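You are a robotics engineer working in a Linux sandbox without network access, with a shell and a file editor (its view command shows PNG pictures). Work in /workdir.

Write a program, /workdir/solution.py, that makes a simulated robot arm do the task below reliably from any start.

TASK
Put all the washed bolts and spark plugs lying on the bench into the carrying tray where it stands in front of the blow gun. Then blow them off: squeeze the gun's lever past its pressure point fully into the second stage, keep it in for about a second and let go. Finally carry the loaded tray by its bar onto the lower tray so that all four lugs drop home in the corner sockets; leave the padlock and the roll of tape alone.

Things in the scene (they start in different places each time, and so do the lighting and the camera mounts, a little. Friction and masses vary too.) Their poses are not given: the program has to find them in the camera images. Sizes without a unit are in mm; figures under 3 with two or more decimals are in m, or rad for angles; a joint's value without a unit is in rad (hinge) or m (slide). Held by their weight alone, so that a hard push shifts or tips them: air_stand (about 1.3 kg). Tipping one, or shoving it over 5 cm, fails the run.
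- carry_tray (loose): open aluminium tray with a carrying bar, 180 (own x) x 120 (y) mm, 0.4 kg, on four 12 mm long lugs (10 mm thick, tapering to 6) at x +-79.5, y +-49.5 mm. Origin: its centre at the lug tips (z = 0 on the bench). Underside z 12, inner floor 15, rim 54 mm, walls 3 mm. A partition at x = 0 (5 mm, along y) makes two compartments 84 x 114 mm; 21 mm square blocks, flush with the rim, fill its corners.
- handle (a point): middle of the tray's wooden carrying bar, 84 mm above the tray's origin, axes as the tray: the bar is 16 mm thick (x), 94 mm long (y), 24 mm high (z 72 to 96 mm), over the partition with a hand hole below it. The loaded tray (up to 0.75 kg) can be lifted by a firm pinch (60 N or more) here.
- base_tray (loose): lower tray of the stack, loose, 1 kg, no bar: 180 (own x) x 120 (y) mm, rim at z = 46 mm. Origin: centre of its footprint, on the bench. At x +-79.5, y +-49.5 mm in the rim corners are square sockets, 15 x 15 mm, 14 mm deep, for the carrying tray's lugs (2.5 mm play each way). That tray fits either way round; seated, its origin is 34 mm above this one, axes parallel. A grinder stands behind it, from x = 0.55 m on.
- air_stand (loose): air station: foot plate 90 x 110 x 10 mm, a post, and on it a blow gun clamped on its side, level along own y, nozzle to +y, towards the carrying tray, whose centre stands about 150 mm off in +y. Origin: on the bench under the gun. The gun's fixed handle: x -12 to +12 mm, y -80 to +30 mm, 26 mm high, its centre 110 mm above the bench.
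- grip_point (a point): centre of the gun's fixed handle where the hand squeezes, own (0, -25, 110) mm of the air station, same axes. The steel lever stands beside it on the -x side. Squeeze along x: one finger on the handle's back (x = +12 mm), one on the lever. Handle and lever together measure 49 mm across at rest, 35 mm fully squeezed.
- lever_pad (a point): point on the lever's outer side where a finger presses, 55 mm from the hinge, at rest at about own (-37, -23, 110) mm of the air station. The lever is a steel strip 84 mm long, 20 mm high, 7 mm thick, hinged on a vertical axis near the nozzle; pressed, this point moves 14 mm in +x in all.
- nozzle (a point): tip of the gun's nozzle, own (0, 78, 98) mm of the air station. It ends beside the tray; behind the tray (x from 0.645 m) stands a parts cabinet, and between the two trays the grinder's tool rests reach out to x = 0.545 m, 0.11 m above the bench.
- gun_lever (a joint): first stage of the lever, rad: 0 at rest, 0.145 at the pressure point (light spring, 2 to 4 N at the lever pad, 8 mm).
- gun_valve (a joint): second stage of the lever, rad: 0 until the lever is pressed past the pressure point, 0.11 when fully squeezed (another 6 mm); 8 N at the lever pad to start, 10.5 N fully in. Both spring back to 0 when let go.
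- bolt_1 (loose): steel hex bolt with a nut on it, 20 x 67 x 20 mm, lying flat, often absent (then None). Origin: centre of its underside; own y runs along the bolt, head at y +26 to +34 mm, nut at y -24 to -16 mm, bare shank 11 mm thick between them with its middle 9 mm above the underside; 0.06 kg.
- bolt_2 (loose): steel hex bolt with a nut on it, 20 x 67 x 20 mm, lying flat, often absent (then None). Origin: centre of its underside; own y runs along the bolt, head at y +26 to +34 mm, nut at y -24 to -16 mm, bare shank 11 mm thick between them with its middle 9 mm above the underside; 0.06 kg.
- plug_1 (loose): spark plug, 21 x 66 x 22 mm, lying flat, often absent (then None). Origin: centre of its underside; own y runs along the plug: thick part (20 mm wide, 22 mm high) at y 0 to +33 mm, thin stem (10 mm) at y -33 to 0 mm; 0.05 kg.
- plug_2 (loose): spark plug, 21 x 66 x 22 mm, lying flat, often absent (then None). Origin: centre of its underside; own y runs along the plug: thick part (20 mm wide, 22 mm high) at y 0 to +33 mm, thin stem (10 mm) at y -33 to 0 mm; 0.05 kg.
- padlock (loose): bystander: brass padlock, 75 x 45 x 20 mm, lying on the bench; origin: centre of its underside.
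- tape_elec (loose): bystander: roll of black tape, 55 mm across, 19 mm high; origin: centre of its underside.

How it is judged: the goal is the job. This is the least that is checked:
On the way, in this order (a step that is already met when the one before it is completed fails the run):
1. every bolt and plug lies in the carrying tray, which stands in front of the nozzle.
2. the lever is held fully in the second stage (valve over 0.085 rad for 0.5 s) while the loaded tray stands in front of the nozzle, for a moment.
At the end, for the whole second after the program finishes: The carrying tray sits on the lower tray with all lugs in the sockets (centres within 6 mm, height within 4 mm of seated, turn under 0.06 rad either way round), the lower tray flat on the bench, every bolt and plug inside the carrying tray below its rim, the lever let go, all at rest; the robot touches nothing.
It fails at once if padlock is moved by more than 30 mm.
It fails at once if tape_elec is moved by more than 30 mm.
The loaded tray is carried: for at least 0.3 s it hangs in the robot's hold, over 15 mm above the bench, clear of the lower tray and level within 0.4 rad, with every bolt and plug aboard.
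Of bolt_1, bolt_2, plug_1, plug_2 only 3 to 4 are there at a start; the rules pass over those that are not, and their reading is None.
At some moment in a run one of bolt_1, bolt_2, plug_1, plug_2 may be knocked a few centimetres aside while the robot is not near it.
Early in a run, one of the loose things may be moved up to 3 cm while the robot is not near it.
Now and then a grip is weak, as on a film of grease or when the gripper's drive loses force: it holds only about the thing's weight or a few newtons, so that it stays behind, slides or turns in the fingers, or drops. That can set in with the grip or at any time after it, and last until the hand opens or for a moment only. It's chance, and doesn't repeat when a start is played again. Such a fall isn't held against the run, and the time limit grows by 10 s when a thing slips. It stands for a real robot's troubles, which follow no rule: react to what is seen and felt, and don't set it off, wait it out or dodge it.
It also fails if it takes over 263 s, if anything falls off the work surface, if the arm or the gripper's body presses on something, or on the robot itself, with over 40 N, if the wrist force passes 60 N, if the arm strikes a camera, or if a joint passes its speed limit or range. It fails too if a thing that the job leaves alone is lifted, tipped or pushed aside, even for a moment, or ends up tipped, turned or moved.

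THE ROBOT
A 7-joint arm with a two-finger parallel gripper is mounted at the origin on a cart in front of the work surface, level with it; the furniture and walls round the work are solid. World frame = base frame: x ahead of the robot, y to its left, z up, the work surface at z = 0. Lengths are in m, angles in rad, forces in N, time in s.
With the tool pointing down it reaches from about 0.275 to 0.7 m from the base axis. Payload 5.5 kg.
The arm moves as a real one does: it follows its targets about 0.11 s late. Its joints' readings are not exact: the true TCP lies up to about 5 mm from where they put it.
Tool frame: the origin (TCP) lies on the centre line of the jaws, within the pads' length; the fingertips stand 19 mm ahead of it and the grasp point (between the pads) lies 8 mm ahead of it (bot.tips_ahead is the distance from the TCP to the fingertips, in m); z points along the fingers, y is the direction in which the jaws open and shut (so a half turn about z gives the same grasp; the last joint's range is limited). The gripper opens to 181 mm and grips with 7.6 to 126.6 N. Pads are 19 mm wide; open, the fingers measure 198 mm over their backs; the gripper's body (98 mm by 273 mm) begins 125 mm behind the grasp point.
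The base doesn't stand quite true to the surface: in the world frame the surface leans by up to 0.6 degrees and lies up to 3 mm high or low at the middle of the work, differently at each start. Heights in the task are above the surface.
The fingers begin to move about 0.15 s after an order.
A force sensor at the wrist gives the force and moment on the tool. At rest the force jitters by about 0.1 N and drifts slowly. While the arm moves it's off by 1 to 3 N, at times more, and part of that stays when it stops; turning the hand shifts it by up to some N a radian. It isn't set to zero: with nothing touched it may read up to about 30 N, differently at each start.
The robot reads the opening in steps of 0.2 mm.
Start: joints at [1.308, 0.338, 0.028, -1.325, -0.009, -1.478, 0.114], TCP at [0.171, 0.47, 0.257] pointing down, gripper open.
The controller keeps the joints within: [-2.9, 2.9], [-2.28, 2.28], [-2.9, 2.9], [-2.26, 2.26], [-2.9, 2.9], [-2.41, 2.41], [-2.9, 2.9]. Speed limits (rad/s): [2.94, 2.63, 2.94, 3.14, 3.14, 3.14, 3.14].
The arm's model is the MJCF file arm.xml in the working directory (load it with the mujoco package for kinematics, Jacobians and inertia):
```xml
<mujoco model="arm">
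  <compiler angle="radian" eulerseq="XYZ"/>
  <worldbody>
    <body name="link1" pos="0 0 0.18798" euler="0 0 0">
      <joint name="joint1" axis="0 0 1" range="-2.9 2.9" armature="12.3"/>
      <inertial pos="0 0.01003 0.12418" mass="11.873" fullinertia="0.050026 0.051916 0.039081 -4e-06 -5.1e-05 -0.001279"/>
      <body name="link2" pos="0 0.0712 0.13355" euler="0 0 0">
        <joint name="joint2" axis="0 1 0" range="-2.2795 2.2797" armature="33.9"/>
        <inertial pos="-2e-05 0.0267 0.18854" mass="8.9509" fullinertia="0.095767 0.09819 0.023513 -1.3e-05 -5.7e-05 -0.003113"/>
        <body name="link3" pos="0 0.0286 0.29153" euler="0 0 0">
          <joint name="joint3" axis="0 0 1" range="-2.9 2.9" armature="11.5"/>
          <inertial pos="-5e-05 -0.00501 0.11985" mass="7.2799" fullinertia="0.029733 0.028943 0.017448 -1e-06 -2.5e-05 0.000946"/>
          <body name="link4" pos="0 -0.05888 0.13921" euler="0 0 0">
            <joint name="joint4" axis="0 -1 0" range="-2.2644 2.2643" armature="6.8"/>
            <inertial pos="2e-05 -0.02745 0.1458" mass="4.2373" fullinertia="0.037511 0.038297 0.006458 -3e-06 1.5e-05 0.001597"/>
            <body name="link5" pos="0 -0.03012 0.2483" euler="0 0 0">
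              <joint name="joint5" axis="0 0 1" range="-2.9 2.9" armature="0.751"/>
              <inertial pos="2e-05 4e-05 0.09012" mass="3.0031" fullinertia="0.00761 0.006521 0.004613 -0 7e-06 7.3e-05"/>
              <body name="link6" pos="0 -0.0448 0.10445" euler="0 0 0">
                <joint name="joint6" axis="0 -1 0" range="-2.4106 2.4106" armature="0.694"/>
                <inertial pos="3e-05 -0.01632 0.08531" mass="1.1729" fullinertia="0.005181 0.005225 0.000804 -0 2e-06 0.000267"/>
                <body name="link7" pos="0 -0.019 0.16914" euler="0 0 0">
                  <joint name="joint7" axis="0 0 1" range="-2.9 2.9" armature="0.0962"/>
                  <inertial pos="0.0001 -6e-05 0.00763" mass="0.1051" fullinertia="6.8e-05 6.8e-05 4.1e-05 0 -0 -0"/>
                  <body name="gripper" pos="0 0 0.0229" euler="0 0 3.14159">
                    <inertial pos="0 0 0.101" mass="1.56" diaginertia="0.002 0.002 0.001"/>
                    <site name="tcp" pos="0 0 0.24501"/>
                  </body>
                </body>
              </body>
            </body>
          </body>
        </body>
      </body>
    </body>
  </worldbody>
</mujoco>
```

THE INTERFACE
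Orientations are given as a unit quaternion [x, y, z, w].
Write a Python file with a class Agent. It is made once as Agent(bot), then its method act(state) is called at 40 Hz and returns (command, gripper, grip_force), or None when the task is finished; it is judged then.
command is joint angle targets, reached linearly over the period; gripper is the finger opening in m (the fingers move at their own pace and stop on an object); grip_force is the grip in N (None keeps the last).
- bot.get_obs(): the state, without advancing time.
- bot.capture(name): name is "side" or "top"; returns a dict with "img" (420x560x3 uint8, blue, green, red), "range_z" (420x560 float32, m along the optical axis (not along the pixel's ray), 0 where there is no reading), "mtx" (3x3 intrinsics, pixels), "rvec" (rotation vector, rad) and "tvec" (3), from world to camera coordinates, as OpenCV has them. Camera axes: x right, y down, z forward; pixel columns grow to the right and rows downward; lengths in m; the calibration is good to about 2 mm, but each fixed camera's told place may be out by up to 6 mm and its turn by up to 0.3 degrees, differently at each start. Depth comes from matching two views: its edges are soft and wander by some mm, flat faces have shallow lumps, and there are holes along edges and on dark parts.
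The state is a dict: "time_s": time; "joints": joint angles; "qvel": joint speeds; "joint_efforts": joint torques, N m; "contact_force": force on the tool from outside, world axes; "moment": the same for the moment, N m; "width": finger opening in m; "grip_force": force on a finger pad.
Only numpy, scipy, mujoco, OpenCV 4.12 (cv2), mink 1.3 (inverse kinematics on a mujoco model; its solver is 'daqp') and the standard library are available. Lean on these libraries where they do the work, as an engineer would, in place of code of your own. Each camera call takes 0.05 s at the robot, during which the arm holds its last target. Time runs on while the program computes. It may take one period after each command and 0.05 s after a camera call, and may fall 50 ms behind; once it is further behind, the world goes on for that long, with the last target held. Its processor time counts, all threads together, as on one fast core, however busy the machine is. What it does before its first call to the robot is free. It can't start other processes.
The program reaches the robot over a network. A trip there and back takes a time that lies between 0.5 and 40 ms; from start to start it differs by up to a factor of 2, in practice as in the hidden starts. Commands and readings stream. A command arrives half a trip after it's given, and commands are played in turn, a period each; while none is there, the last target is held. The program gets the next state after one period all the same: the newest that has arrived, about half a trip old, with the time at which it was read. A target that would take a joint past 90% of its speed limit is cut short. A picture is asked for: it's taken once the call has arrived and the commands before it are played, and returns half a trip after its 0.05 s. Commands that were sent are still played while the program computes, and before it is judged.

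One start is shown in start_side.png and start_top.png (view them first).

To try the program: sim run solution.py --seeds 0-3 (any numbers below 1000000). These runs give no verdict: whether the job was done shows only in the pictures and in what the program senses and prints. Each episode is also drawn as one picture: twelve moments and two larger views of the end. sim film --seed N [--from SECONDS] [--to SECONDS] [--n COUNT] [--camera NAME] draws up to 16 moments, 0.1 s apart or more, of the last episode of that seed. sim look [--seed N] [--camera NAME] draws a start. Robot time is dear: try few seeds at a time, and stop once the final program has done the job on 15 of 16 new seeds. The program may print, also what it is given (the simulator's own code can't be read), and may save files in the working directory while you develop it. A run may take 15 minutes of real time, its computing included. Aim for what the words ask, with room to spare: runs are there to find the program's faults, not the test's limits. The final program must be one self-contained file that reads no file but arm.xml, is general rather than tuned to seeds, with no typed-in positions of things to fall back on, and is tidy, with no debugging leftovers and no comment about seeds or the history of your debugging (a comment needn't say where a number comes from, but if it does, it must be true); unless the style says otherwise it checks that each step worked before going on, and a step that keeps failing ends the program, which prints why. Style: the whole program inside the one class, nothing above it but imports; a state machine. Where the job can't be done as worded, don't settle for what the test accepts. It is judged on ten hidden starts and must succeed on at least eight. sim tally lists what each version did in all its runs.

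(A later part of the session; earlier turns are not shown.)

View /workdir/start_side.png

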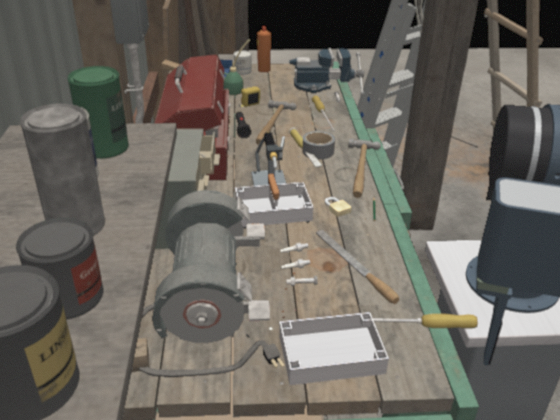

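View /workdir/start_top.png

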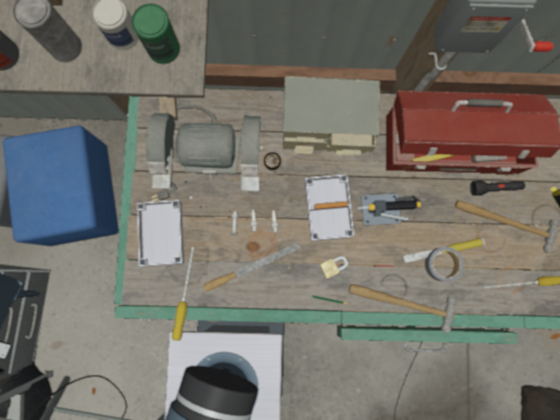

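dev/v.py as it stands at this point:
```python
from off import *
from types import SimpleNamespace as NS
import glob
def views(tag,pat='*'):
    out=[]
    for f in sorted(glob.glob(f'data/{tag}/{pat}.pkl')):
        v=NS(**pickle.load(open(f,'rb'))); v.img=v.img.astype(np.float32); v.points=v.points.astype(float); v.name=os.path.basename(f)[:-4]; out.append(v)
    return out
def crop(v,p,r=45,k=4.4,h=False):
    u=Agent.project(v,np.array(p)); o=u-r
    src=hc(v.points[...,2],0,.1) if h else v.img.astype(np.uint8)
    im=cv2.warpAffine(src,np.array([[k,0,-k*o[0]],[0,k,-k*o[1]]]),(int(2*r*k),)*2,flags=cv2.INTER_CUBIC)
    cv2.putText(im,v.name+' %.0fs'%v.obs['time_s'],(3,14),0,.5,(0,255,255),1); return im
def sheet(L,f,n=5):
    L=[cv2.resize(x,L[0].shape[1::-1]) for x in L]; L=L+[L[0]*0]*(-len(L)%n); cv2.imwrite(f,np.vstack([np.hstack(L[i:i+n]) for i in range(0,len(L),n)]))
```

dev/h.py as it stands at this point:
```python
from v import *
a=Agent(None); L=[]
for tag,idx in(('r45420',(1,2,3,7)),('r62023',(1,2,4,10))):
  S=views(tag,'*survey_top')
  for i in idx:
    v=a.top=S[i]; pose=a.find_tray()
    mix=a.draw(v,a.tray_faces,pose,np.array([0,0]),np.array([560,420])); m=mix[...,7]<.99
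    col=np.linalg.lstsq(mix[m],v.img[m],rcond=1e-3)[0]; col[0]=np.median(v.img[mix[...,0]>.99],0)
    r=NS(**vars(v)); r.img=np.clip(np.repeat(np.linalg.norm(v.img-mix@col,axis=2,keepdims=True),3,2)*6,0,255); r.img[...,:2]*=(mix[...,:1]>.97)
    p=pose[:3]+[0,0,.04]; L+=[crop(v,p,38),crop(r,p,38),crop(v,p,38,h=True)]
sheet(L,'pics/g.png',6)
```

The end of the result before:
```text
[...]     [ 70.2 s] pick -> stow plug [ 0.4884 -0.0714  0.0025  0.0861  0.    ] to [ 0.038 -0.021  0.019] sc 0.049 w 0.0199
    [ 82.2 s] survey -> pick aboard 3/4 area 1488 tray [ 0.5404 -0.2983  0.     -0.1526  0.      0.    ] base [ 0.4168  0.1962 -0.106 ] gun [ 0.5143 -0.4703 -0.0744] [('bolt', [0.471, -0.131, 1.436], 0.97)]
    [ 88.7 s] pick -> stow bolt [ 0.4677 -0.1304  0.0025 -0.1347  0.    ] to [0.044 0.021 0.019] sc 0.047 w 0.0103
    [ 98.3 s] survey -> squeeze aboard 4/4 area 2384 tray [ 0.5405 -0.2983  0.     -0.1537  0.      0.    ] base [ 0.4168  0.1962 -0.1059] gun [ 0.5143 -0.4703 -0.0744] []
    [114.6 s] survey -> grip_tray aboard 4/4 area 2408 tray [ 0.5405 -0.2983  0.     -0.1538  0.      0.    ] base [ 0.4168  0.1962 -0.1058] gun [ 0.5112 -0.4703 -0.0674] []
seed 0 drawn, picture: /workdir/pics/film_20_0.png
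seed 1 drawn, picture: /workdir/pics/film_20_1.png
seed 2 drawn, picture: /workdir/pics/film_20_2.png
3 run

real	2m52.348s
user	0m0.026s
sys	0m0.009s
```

```bash
cd /workdir; export OMP_NUM_THREADS=1 OPENBLAS_NUM_THREADS=1; cat > dev/h.py <<'E'
from v import *
a=Agent(None); L=[]
for tag,idx in(('r45420',(4,)),('r62023',(4,)),('r30159',(1,2,3,4,5))):
  S=views(tag,'*survey_top')
  for i in idx:
    v=a.top=S[i]; pose=a.find_tray()
    mix=a.draw(v,a.tray_faces,pose,np.array([0,0]),np.array([560,420]))
    r=NS(**vars(v)); r.img=np.clip(128+(v.img-np.median(v.img[mix[...,0]>.99],0))*5,0,255)*(mix[...,:1]>.97)
    p=pose[:3]+[0,0,.04]; L+=[crop(v,p,38),crop(r,p,38)]
S=views('r45420','*survey_top');L+=[crop(S[3],[.46,0,.01],20,8),crop(views('r45420','*survey_side')[5],[.46,0,.01],30,6)]
L+=[crop(views('r30159','*survey_side')[k],[.54,-.3,.03],45,4) for k in(5,7)]
sheet(L,'pics/g.png',6)
G=np.load('data/r62023/log.npy');np.set_printoptions(precision=1,linewidth=200)
for t0,t1,k in((85.3,92,6),):
  g=G[(G[:,0]>t0)&(G[:,0]<t1)]; print(np.c_[g[:,0],g[:,1]*1e3,g[:,6:9]*1e3,g[:,11:14]-g[0,11:14],g[:,14]*1e3,g[:,15],g[:,16]*1e3][::k])
G=np.load('data/r45420/log.npy')
for t0,t1,k in((62.5,68,6),):
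  g=G[(G[:,0]>t0)&(G[:,0]<t1)]; print(np.c_[g[:,0],g[:,1:4]*1e3,g[:,6:9]*1e3,g[:,11:14]-g[0,11:14],g[:,14]*1e3][::k])
E
python dev/h.py
```

View /workdir/pics/g.png

```text
[[  85.3  503.3  503.8 -471.6  105.3    0.     0.     0.    79.     0.    79. ]
 [  85.5  503.3  503.5 -471.4  103.1    0.2   -0.    -0.1   79.     0.    79. ]
 [  85.6  503.3  503.3 -471.3  101.5    0.4   -0.1    0.3   79.     0.    79. ]
 [  85.8  503.4  503.3 -471.3  101.     0.3   -0.1    0.1   79.     0.    77.5]
 [  85.9  503.8  503.3 -471.3  101.     0.5   -0.1    0.1   78.9    0.    72.8]
 [  86.1  504.2  503.1 -471.1  100.     0.6    0.1    0.2   75.1    0.    68.2]
 [  86.2  504.6  502.9 -470.9   99.1    0.5    0.2    0.1   70.5    0.    63.5]
 [  86.4  504.9  503.6 -471.4   99.3    3.4    1.5   -1.6   66.     1.1   58.9]
 [  86.5  505.3  504.5 -472.1  100.3    3.    -0.4   -2.2   61.3    1.2   55. ]
 [  86.7  506.1  504.7 -472.3  100.6    2.8   -0.4   -2.6   56.5    1.2   53.1]
 [  86.8  507.   505.5 -472.3  100.9    0.8   -0.5   -0.2   54.1    0.4   51.3]
 [  87.   507.8  506.4 -472.2  101.     1.3   -1.1   -0.3   52.3    0.4   49.4]
 [  87.1  508.6  507.4 -472.1  101.1   -0.3   -2.3   -0.4   50.5    1.7   47.6]
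 [  87.3  509.5  508.3 -472.2  101.1   -0.2   -2.    -0.7   48.5    2.3   45.7]
 [  87.4  510.3  509.2 -472.3  101.1   -0.4   -2.3   -1.4   46.7    2.8   43.8]
 [  87.6  511.2  510.1 -472.3  101.     0.    -2.6   -1.3   44.8    3.4   42. ]
 [  87.7  512.   510.9 -472.3  101.     0.3   -2.1   -1.6   43.     4.    40.1]
 [  87.9  512.8  511.7 -472.3  101.    -0.    -1.7   -1.7   41.2    8.    38.3]
 [  88.   513.7  512.6 -472.3  101.     0.1   -0.7   -1.6   39.4    8.7   36.4]
 [  88.2  514.5  513.4 -472.4  101.     0.6   -0.3   -2.1   37.5    9.2   34.5]
 [  88.3  515.2  514.3 -472.5  101.     0.4   -0.2   -2.    35.7    9.8    0. ]
 [  88.5  515.2  514.9 -472.6  101.     0.8    1.1    0.6   34.    24.9    0. ]
 [  88.6  515.2  515.  -472.6  101.     0.3    0.4   -1.2   33.9   29.2    0. ]
 [  88.8  515.2  515.  -472.6  101.     0.2    0.4   -0.9   33.9   29.2    0. ]
 [  88.9  515.2  515.  -472.6  101.     0.4    0.4   -1.1   33.9   29.2    0. ]
 [  89.1  515.2  515.  -472.6  101.     0.3    0.5   -1.1   33.9   29.2    0. ]
 [  89.2  515.2  515.  -472.6  101.     0.3    0.5   -1.1   33.9   29.2    0. ]
 [  89.4  515.2  515.  -472.6  101.     0.2    0.5   -1.2   33.9   29.2    0. ]
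 [  89.5  514.5  515.  -472.6  101.     0.1    0.4   -1.2   33.9   29.2   36.4]
 [  89.7  513.7  515.  -472.6  101.    -2.1    0.3   -0.1   35.7    8.4   38.1]
 [  89.8  512.8  514.5 -472.4  100.6   -1.9   -5.5   10.4   37.4    8.3   39.8]
 [  90.   512.   513.8 -471.8  100.6   -0.6   -3.1    7.3   39.1    8.2   41.5]
 [  90.1  511.2  513.2 -471.3  100.6   -1.1   -3.2    8.6   40.7    7.2   43.2]
 [  90.3  510.3  512.6 -470.9  100.5   -1.1   -3.8    5.    42.4    3.3   44.9]
 [  90.4  509.5  511.9 -470.3  100.2   -1.3   -1.3    5.2   44.1    2.7   46.5]
 [  90.6  508.6  510.9 -470.2  100.2    1.1   -0.3    0.8   45.8    3.1   48.2]
 [  90.7  507.8  509.3 -470.5  100.3    1.9    1.5   -2.    47.4    2.9   49.9]
 [  90.9  507.   507.8 -471.1  100.6    1.1    1.5   -2.4   49.1    2.    51.6]
 [  91.   506.1  506.9 -471.5  101.     1.1    0.    -0.2   50.8    0.1   53.3]
 [  91.2  505.3  506.  -471.6  101.1    1.     0.4   -0.2   52.4    0.3   55. ]
 [  91.3  505.3  505.2 -471.5  101.2    0.3    0.1    0.1   54.1    0.    79. ]
 [  91.5  505.3  505.2 -471.5  101.2    0.4   -0.1    0.2   70.1    0.    79. ]
 [  91.6  505.3  505.2 -471.5  101.2    0.3   -0.1    0.1   78.6    0.    79. ]
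 [  91.8  505.3  505.2 -471.5  101.2    0.4    0.     0.3   79.     0.    79. ]
 [  91.9  505.3  505.2 -471.5  101.2    0.3   -0.1    0.2   79.     0.    79. ]]
[[  62.5  455.4 -200.5   88.   453.4 -187.2   86.6    0.     0.     0.    19.9]
 [  62.7  456.5 -235.1   88.   456.4 -201.4   89.9    0.8    0.3   -0.    19.9]
 [  62.8  457.7 -275.5   88.   458.  -237.2   90.    -1.1    0.3   -2.3   19.9]
 [  63.   458.5 -299.7   88.   458.6 -277.2   88.6    0.7   -2.3    1.5   19.9]
 [  63.1  458.6 -303.4   88.   458.4 -300.    87.     0.5   -3.3    0.6   19.9]
 [  63.3  459.2 -303.3   85.9  457.9 -303.1   87.     0.4   -1.3    0.2   19.9]
 [  63.4  461.4 -303.3   78.9  457.7 -303.4   86.8   -1.2   -0.6    0.6   19.9]
 [  63.6  464.2 -303.2   69.8  462.9 -305.3   81.2   -0.1   -1.5    0.7   19.9]
 [  63.7  466.1 -303.1   63.4  466.4 -305.    70.7    0.6   -1.     0.8   19.9]
 [  63.9  466.6 -303.1   62.   466.2 -303.5   63.     0.3   -0.7   -0.5   19.9]
 [  64.   466.6 -303.1   60.5  466.6 -303.5   61.9    0.4   -0.9    0.5   19.9]
 [  64.2  466.6 -303.1   52.7  467.2 -303.8   60.6   -0.7   -1.2    0.8   19.9]
 [  64.3  466.6 -303.1   44.2  467.  -303.7   52.7   -0.1   -0.5    0.1   19.9]
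 [  64.5  466.6 -303.1   42.   465.7 -303.    43.2   -0.3   -1.1   -0.9   19.9]
 [  64.6  466.6 -303.1   42.   465.8 -303.1   41.2    0.2   -1.2    0.2   19.9]
 [  64.8  466.6 -303.1   42.   465.9 -303.1   41.2    0.1   -1.3    0.3   19.9]
 [  64.9  466.6 -303.1   40.2  466.3 -303.3   41.2   -0.    -1.2    0.4   19.9]
 [  65.1  466.6 -303.1   38.4  466.7 -303.6   40.6    0.1   -1.5    0.2   19.9]
 [  65.2  466.6 -303.1   36.6  466.9 -303.6   39.4    0.2   -1.2    0.2   19.9]
 [  65.4  466.6 -303.1   34.8  466.7 -303.4   36.9    0.4   -1.6   -0.3   19.9]
 [  65.5  466.6 -303.1   33.   466.8 -302.9   34.6    0.    -0.9    0.    19.9]
 [  65.7  466.6 -303.1   31.2  466.8 -302.9   32.8    0.5   -0.8    0.5   19.9]
 [  65.8  466.6 -303.1   29.4  466.8 -302.9   31.    -0.    -1.     0.3   19.9]
 [  66.   466.6 -303.1   27.6  466.8 -302.9   29.2    0.4   -1.6    0.3   19.9]
 [  66.1  466.6 -303.1   25.8  466.8 -302.9   27.3   -0.4   -1.6    0.3   19.9]
 [  66.3  466.6 -303.1   24.   466.8 -302.9   25.5   -0.1   -0.5    0.1   19.9]
 [  66.4  466.6 -303.1   22.2  466.8 -302.9   23.7    0.6   -1.     0.6   19.9]
 [  66.6  466.6 -303.1   20.8  466.8 -302.8   22.     0.1   -1.1    0.7   19.9]
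 [  66.7  466.6 -303.1   19.8  466.8 -302.8   20.6    0.1   -1.     0.3   19.9]
 [  66.9  466.6 -303.1   19.1  466.8 -302.8   19.7    0.1   -1.2    0.2   19.9]
 [  67.   466.6 -303.1   19.   466.8 -302.8   19.    -0.1   -1.1    0.3   19.9]
 [  67.2  466.6 -303.1   19.   466.8 -302.8   18.9    0.    -1.2    0.4   19.9]
 [  67.3  466.6 -303.1   19.   466.8 -302.8   18.9    0.1   -1.2    0.8   27.8]
 [  67.5  466.6 -303.1   19.   466.8 -302.8   18.9    0.2   -1.1    0.9   28.9]
 [  67.6  466.6 -303.1   22.6  466.8 -302.8   18.9    0.1   -1.     0.7   28.9]
 [  67.8  466.6 -303.1   39.8  463.8 -301.3   19.4    0.5   -1.6   -1.1   28.9]
 [  67.9  466.6 -303.1   53.1  462.5 -300.6   36.     0.5   -1.5    2.4   28.9]]
```

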